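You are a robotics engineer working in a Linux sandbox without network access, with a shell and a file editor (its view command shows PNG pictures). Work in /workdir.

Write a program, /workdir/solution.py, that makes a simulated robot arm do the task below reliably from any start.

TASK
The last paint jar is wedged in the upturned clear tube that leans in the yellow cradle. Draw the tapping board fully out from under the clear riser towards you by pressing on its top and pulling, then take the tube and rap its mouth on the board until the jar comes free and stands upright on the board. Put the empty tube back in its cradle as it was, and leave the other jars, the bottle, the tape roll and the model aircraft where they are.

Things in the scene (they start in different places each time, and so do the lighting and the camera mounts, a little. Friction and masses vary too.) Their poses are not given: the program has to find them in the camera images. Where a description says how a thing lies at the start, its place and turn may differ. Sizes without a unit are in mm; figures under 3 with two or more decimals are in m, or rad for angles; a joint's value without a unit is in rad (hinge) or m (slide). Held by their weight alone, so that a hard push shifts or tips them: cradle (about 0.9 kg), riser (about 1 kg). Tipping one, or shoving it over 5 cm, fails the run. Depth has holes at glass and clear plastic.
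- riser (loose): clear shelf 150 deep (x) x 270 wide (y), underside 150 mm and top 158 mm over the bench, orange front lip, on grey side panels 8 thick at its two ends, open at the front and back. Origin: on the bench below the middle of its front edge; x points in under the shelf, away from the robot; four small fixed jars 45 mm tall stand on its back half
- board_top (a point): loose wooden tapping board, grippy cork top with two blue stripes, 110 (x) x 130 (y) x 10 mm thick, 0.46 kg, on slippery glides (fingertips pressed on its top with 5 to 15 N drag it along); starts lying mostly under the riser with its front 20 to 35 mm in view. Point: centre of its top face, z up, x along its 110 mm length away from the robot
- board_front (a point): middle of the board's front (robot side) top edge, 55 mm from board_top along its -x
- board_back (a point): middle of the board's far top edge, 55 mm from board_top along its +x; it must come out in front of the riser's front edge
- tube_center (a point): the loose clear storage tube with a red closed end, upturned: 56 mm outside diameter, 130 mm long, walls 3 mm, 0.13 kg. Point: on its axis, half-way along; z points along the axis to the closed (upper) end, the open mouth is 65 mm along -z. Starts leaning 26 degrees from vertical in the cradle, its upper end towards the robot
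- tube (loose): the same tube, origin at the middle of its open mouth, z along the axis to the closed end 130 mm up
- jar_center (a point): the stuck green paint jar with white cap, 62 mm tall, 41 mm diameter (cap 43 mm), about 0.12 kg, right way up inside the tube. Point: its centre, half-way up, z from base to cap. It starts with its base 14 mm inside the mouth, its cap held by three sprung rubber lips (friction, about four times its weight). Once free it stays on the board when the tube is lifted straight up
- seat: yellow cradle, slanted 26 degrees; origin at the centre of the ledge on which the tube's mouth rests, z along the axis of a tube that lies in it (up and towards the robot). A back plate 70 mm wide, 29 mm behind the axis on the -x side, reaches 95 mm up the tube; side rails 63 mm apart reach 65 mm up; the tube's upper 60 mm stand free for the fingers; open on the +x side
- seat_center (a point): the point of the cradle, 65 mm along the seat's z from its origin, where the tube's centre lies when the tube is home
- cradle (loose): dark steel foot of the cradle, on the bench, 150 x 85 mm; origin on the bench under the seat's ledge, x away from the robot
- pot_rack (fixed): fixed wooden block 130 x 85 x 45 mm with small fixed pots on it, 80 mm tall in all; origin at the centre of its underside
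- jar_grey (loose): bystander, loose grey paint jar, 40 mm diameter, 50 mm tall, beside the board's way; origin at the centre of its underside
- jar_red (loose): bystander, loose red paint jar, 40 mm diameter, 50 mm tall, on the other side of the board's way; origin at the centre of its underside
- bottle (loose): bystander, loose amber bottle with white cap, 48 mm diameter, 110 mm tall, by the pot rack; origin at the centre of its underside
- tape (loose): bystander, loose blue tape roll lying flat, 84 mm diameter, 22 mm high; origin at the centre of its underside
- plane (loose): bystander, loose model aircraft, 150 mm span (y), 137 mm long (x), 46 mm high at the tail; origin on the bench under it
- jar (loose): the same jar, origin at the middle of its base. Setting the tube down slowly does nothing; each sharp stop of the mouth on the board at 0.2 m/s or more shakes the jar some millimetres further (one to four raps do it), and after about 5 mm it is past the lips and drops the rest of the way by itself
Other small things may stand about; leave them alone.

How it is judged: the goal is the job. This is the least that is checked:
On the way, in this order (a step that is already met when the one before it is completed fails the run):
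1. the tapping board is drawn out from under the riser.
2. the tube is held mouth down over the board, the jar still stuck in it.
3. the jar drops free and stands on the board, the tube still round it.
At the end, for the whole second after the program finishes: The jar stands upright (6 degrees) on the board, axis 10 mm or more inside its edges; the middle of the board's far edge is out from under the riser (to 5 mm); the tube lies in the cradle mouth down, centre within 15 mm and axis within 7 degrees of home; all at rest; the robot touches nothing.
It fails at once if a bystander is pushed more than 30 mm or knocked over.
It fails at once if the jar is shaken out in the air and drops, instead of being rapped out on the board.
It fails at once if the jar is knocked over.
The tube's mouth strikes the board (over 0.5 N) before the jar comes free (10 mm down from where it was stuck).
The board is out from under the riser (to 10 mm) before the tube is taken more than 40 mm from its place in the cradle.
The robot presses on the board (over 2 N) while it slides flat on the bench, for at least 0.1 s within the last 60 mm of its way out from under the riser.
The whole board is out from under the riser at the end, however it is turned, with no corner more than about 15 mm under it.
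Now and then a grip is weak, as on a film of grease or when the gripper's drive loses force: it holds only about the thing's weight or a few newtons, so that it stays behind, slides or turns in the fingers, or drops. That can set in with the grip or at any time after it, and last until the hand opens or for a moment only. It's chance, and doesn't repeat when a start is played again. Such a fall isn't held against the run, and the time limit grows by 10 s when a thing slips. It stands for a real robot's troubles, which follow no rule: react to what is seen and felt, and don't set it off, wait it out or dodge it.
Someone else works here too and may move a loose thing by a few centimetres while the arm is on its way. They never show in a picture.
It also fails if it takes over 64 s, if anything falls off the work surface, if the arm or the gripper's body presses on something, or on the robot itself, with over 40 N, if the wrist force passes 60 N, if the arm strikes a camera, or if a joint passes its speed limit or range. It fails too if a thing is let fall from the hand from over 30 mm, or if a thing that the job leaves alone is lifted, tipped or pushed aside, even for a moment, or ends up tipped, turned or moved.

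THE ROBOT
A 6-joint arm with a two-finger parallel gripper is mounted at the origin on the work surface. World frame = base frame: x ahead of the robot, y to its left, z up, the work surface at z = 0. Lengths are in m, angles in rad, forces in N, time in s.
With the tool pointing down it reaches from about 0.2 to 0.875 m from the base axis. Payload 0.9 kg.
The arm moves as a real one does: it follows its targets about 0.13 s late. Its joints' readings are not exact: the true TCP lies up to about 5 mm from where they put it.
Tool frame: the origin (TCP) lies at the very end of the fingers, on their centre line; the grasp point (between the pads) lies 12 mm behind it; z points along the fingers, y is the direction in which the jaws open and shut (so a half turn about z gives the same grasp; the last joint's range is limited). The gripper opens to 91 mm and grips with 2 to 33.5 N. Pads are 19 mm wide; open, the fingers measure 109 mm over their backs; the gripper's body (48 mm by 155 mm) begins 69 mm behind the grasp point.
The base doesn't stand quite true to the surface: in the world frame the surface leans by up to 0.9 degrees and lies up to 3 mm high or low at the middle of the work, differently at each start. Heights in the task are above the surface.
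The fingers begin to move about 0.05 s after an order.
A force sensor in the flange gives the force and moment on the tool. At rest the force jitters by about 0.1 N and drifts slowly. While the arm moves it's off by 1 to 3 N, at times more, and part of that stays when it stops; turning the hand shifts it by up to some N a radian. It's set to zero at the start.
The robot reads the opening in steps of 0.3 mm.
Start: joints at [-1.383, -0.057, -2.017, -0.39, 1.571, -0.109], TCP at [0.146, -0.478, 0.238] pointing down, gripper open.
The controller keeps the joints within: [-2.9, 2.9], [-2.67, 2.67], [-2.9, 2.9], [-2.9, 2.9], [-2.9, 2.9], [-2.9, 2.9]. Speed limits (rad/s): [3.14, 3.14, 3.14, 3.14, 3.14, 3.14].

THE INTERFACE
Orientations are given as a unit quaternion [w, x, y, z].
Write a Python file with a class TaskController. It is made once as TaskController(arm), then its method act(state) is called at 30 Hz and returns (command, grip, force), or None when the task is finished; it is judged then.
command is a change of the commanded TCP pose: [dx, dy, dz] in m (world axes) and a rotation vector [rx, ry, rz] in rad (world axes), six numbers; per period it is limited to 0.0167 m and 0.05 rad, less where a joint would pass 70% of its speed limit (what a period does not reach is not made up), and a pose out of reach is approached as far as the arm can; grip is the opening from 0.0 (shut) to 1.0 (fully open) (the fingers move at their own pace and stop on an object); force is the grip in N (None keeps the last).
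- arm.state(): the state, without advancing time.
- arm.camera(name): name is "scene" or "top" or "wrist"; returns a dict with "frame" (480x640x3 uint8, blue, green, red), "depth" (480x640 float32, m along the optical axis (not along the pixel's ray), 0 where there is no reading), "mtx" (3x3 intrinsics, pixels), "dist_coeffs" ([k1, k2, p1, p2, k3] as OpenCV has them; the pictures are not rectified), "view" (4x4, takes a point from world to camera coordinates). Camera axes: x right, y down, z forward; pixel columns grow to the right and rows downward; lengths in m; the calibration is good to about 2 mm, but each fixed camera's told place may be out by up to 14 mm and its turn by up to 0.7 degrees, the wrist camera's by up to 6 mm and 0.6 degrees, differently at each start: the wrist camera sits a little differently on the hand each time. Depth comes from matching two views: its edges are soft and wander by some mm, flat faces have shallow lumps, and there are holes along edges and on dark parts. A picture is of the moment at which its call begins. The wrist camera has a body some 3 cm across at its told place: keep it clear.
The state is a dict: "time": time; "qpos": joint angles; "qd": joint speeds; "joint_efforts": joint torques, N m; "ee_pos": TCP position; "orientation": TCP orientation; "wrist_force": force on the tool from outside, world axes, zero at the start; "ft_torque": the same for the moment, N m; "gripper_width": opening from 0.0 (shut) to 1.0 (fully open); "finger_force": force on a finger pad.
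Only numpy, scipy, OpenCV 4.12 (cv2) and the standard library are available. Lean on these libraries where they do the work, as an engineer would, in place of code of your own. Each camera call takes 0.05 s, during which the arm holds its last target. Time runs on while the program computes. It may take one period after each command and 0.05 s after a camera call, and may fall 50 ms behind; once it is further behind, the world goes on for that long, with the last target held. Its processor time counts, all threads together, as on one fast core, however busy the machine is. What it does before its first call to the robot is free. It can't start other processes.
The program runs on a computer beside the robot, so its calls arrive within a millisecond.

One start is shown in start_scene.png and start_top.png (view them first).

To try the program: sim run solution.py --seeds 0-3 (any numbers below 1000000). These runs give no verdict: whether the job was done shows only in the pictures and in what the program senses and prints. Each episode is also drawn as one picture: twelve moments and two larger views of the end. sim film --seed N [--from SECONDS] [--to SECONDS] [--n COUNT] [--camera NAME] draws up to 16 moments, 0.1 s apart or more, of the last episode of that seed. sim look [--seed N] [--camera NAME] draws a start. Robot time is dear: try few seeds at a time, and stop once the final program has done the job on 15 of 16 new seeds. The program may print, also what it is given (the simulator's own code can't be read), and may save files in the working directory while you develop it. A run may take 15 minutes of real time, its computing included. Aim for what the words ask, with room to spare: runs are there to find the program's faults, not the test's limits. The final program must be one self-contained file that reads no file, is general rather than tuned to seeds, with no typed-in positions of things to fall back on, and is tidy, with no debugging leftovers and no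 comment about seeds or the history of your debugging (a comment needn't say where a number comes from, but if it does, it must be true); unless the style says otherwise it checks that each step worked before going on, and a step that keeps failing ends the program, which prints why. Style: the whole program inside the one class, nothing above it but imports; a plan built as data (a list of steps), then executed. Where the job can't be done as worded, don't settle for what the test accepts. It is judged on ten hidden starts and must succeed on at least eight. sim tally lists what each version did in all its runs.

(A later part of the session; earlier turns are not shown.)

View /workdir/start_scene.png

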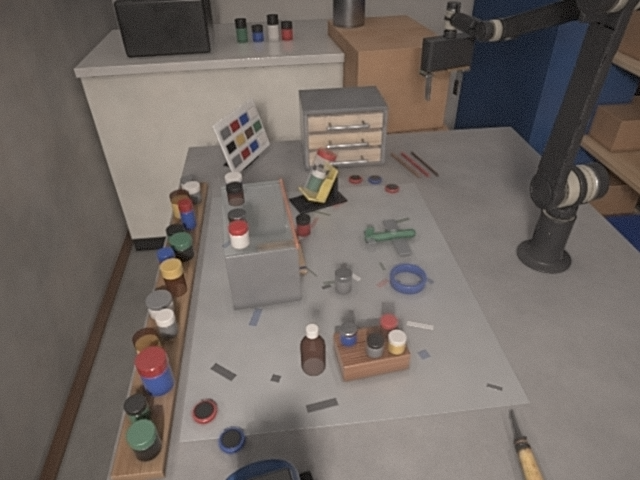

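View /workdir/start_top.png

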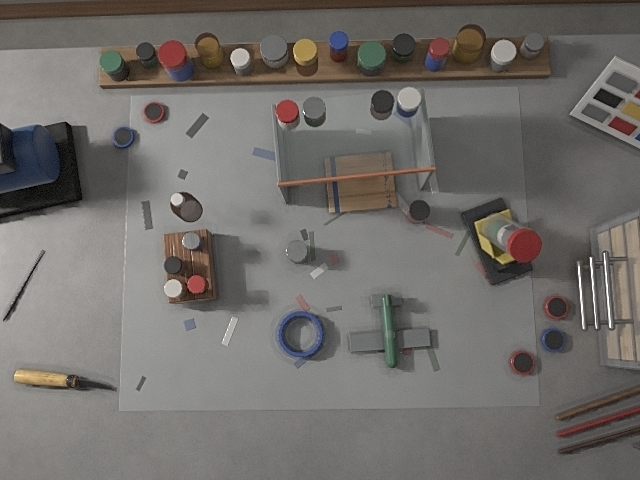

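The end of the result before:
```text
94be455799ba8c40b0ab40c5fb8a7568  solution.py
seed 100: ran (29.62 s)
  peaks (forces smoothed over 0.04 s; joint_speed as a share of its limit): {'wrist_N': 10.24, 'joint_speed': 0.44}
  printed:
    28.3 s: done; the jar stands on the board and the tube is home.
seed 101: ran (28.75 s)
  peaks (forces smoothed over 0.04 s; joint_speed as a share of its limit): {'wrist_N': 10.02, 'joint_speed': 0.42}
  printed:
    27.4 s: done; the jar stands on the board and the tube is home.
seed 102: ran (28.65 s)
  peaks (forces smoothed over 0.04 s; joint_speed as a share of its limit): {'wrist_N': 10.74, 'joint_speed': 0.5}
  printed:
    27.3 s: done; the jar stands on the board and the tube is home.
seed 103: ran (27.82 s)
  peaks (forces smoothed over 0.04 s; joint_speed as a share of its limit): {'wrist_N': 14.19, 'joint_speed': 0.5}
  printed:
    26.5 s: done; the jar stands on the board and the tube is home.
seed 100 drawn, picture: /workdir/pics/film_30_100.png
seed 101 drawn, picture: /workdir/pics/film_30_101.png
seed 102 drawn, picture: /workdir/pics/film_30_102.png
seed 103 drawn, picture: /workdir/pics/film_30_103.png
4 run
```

```bash
cd /workdir; cat > ver.py <<'E'
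import sys,glob,subprocess,cv2,numpy as np,os
rows=[]
for s in sys.argv[1:]:
    f=max(glob.glob(f'pics/film_*_{s}.png'),key=os.path.getmtime); im=cv2.imread(f)
    l=subprocess.run(['sim','look','--seed',s,'--camera','top'],capture_output=True,text=True).stdout.split()[-1]
    a=cv2.resize(cv2.imread(l),(600,450),interpolation=cv2.INTER_AREA); b=im[675:1125,600:1200]
    g=[cv2.cvtColor(x,cv2.COLOR_BGR2GRAY) for x in (a,b)]
    c=lambda x:cv2.resize(x[50:350,70:530],None,fx=1.5,fy=1.5)
    r=np.hstack([c(np.dstack([g[0],g[0],g[1]])),c(b),im[675:1125,0:600]]); cv2.putText(r,s,(10,30),0,1,(0,255,255),2); rows.append(r)
cv2.imwrite('m.png',np.vstack(rows))
E
python3 ver.py 100 101 102 103
```

View /workdir/m.png

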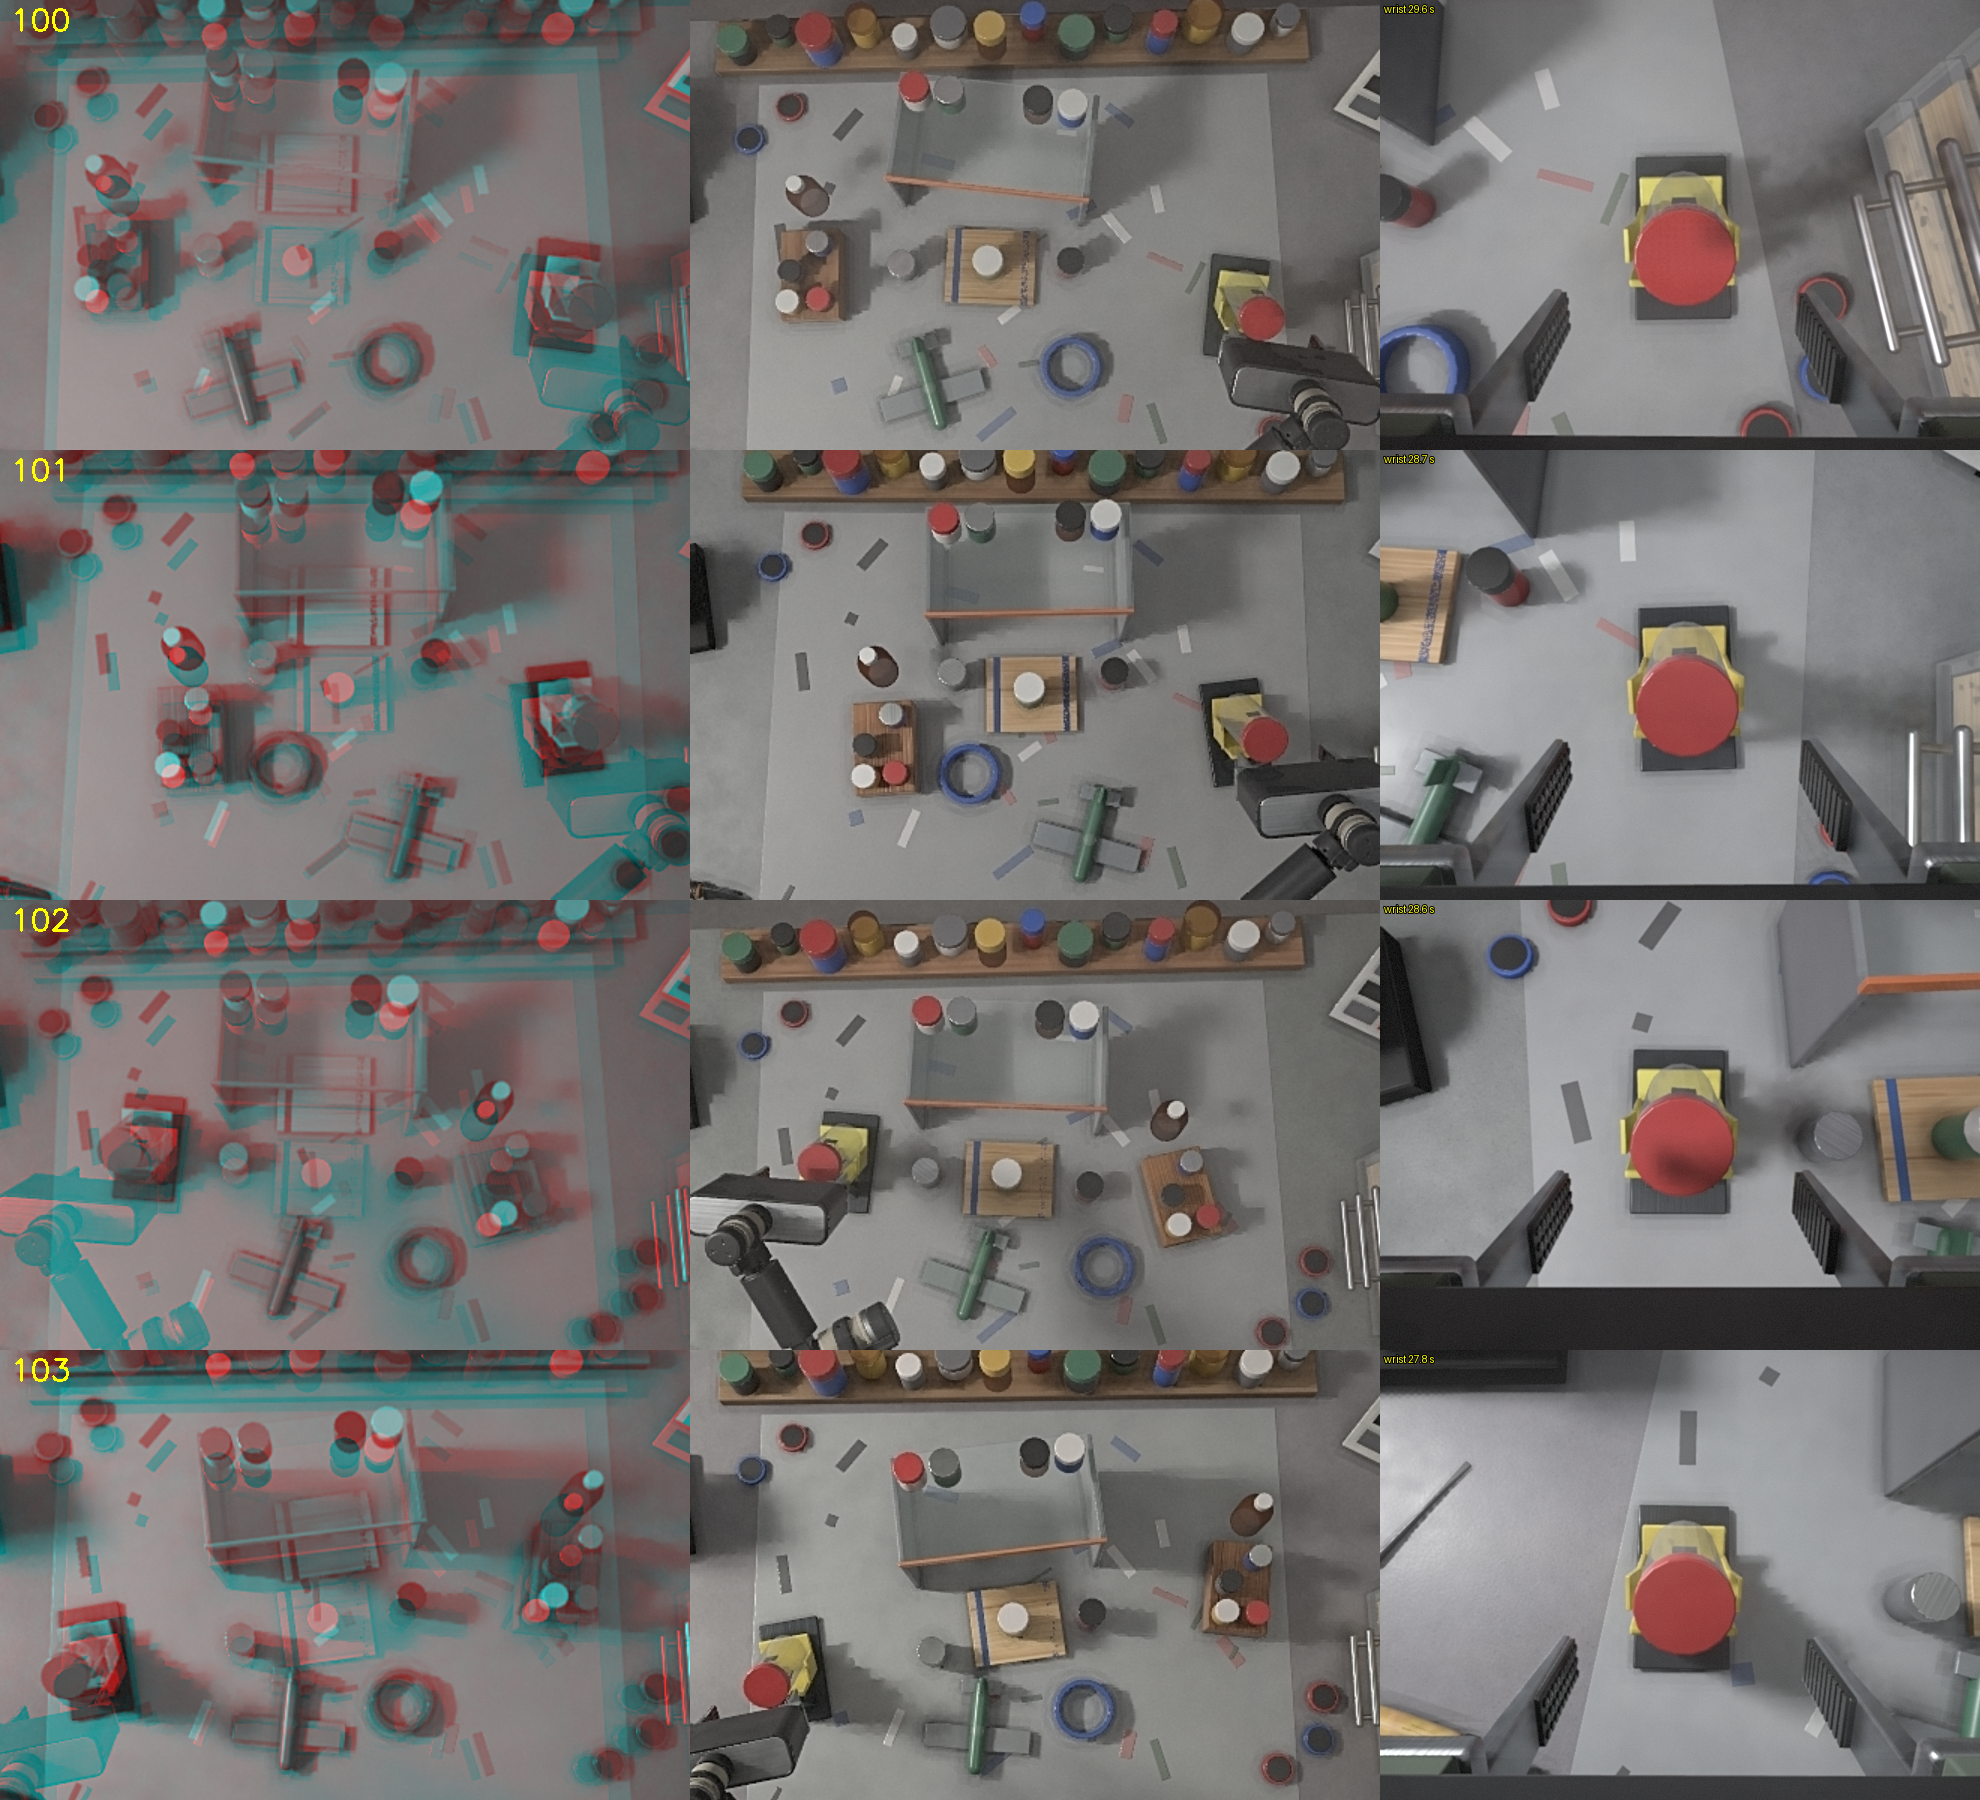

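```bash
cd /workdir; python3 - <<'E'
s=open('ver.py').read()
s=s.replace("    c=lambda","""    sf=cv2.SIFT_create(contrastThreshold=.02); (k0,d0),(k1,d1)=[sf.detectAndCompute(x,None) for x in g]
    m=[p for p,q in cv2.BFMatcher().knnMatch(d0,d1,k=2) if p.distance<.75*q.distance]
    H,_=cv2.findHomography(np.float32([k0[p.queryIdx].pt for p in m]),np.float32([k1[p.trainIdx].pt for p in m]),cv2.RANSAC,1.0)
    g[0]=cv2.warpPerspective(g[0],H,(600,450)); g[0]=np.clip(g[0]*(np.median(g[1])/np.median(g[0])),0,255).astype('u1')
    c=lambda""")
open('ver.py','w').write(s)
E
python3 ver.py 100 101 102 103
```

View /workdir/m.png

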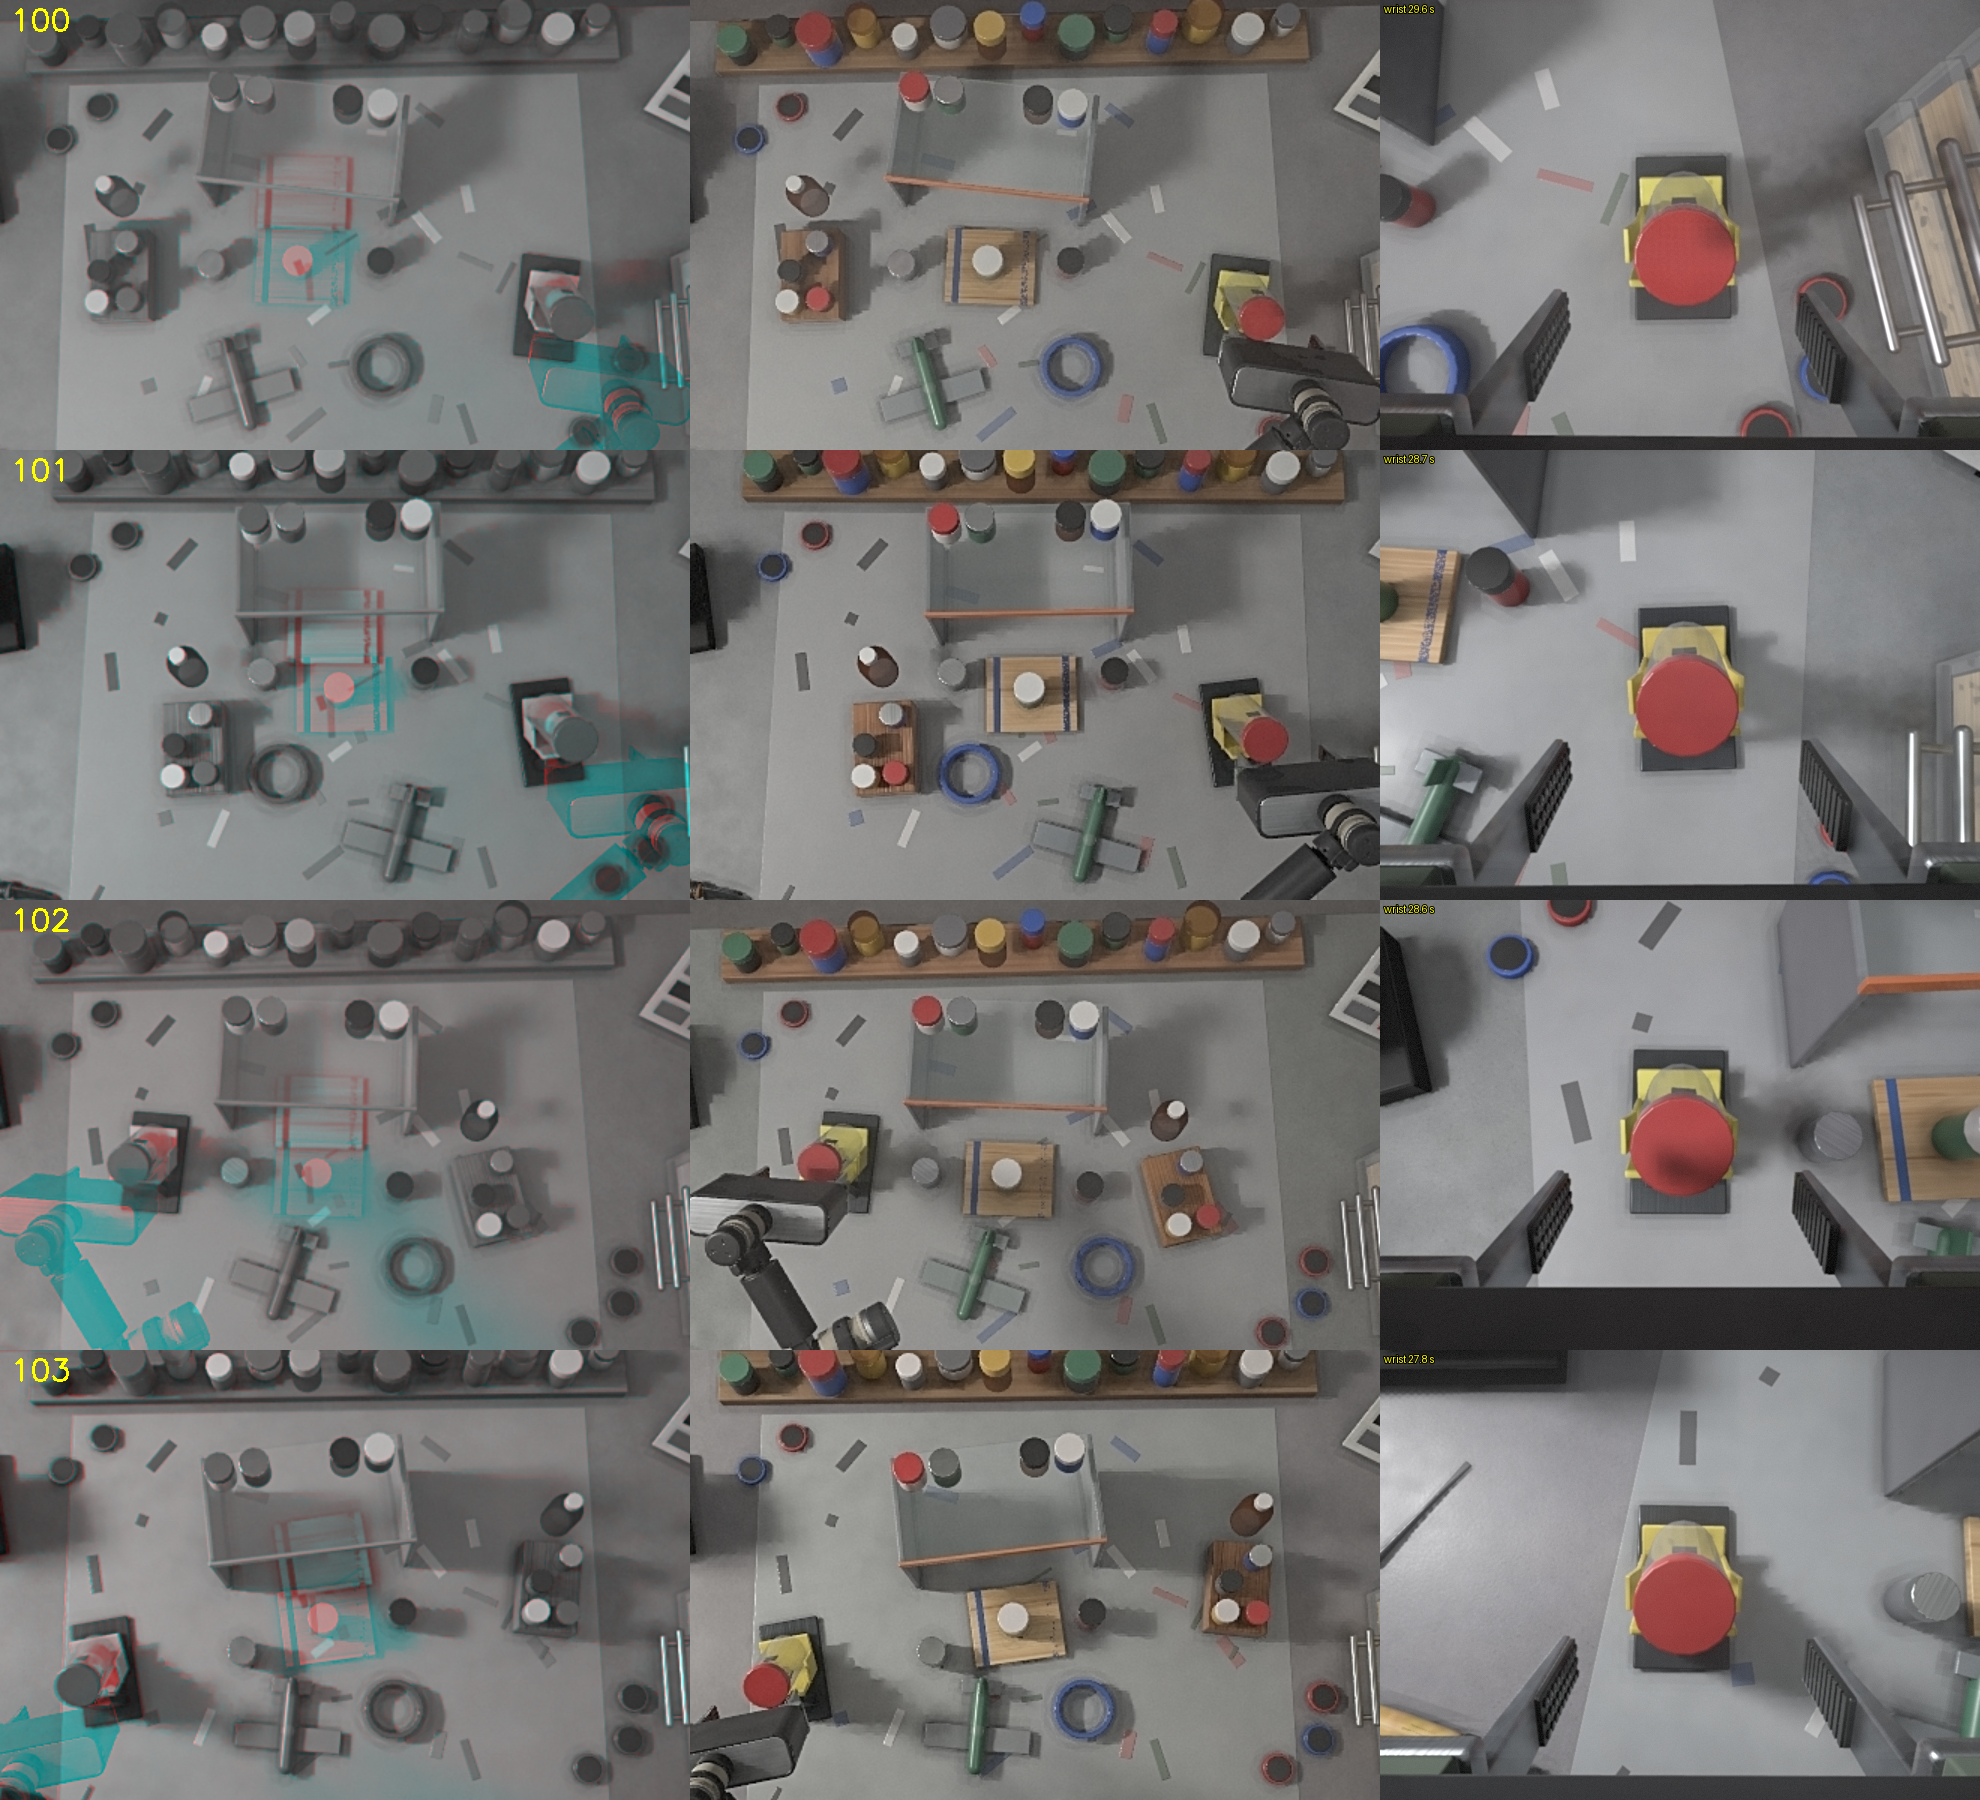

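```bash
cd /workdir; sim run solution.py --seeds 104-109; sed -i 's/,im\[675:1125,0:600\]\]/]/' ver.py; sed -i "s/^cv2.imwrite.*/cv2.imwrite('m.png',np.vstack(rows))/" ver.py; python3 ver.py 104 105 106 107 108 109
```

View /workdir/m.png

```text
seed 104: ran (28.15 s)
  peaks (forces smoothed over 0.04 s; joint_speed as a share of its limit): {'wrist_N': 9.74, 'joint_speed': 0.39}
  printed:
    26.8 s: done; the jar stands on the board and the tube is home.
seed 105: ran (17.7 s)
  peaks (forces smoothed over 0.04 s; joint_speed as a share of its limit): {'wrist_N': 6.39, 'joint_speed': 0.38}
  printed:
    4.8 s: 'draw board' failed: something stands in the board's way
    8.7 s: 'draw board' failed: something stands in the board's way
    12.5 s: 'draw board' failed: something stands in the board's way
    16.4 s: 'draw board' failed: something stands in the board's way
    Stopping: 'draw board' failed 4 times.
seed 106: ran (27.42 s)
  peaks (forces smoothed over 0.04 s; joint_speed as a share of its limit): {'wrist_N': 10.18, 'joint_speed': 0.5}
  printed:
    26.1 s: done; the jar stands on the board and the tube is home.
seed 107: ran (26.72 s)
  peaks (forces smoothed over 0.04 s; joint_speed as a share of its limit): {'wrist_N': 10.44, 'joint_speed': 0.45}
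  printed:
    25.4 s: done; the jar stands on the board and the tube is home.
seed 108: ran (29.12 s)
  peaks (forces smoothed over 0.04 s; joint_speed as a share of its limit): {'wrist_N': 10.07, 'joint_speed': 0.51}
  printed:
    27.8 s: done; the jar stands on the board and the tube is home.
seed 109: ran (27.85 s)
  peaks (forces smoothed over 0.04 s; joint_speed as a share of its limit): {'wrist_N': 11.25, 'joint_speed': 0.44}
  printed:
    26.5 s: done; the jar stands on the board and the tube is home.
seed 104 drawn, picture: /workdir/pics/film_36_104.png
seed 105 drawn, picture: /workdir/pics/film_36_105.png
seed 106 drawn, picture: /workdir/pics/film_36_106.png
seed 107 drawn, picture: /workdir/pics/film_36_107.png
seed 108 drawn, picture: /workdir/pics/film_36_108.png
seed 109 drawn, picture: /workdir/pics/film_36_109.png
6 run
```

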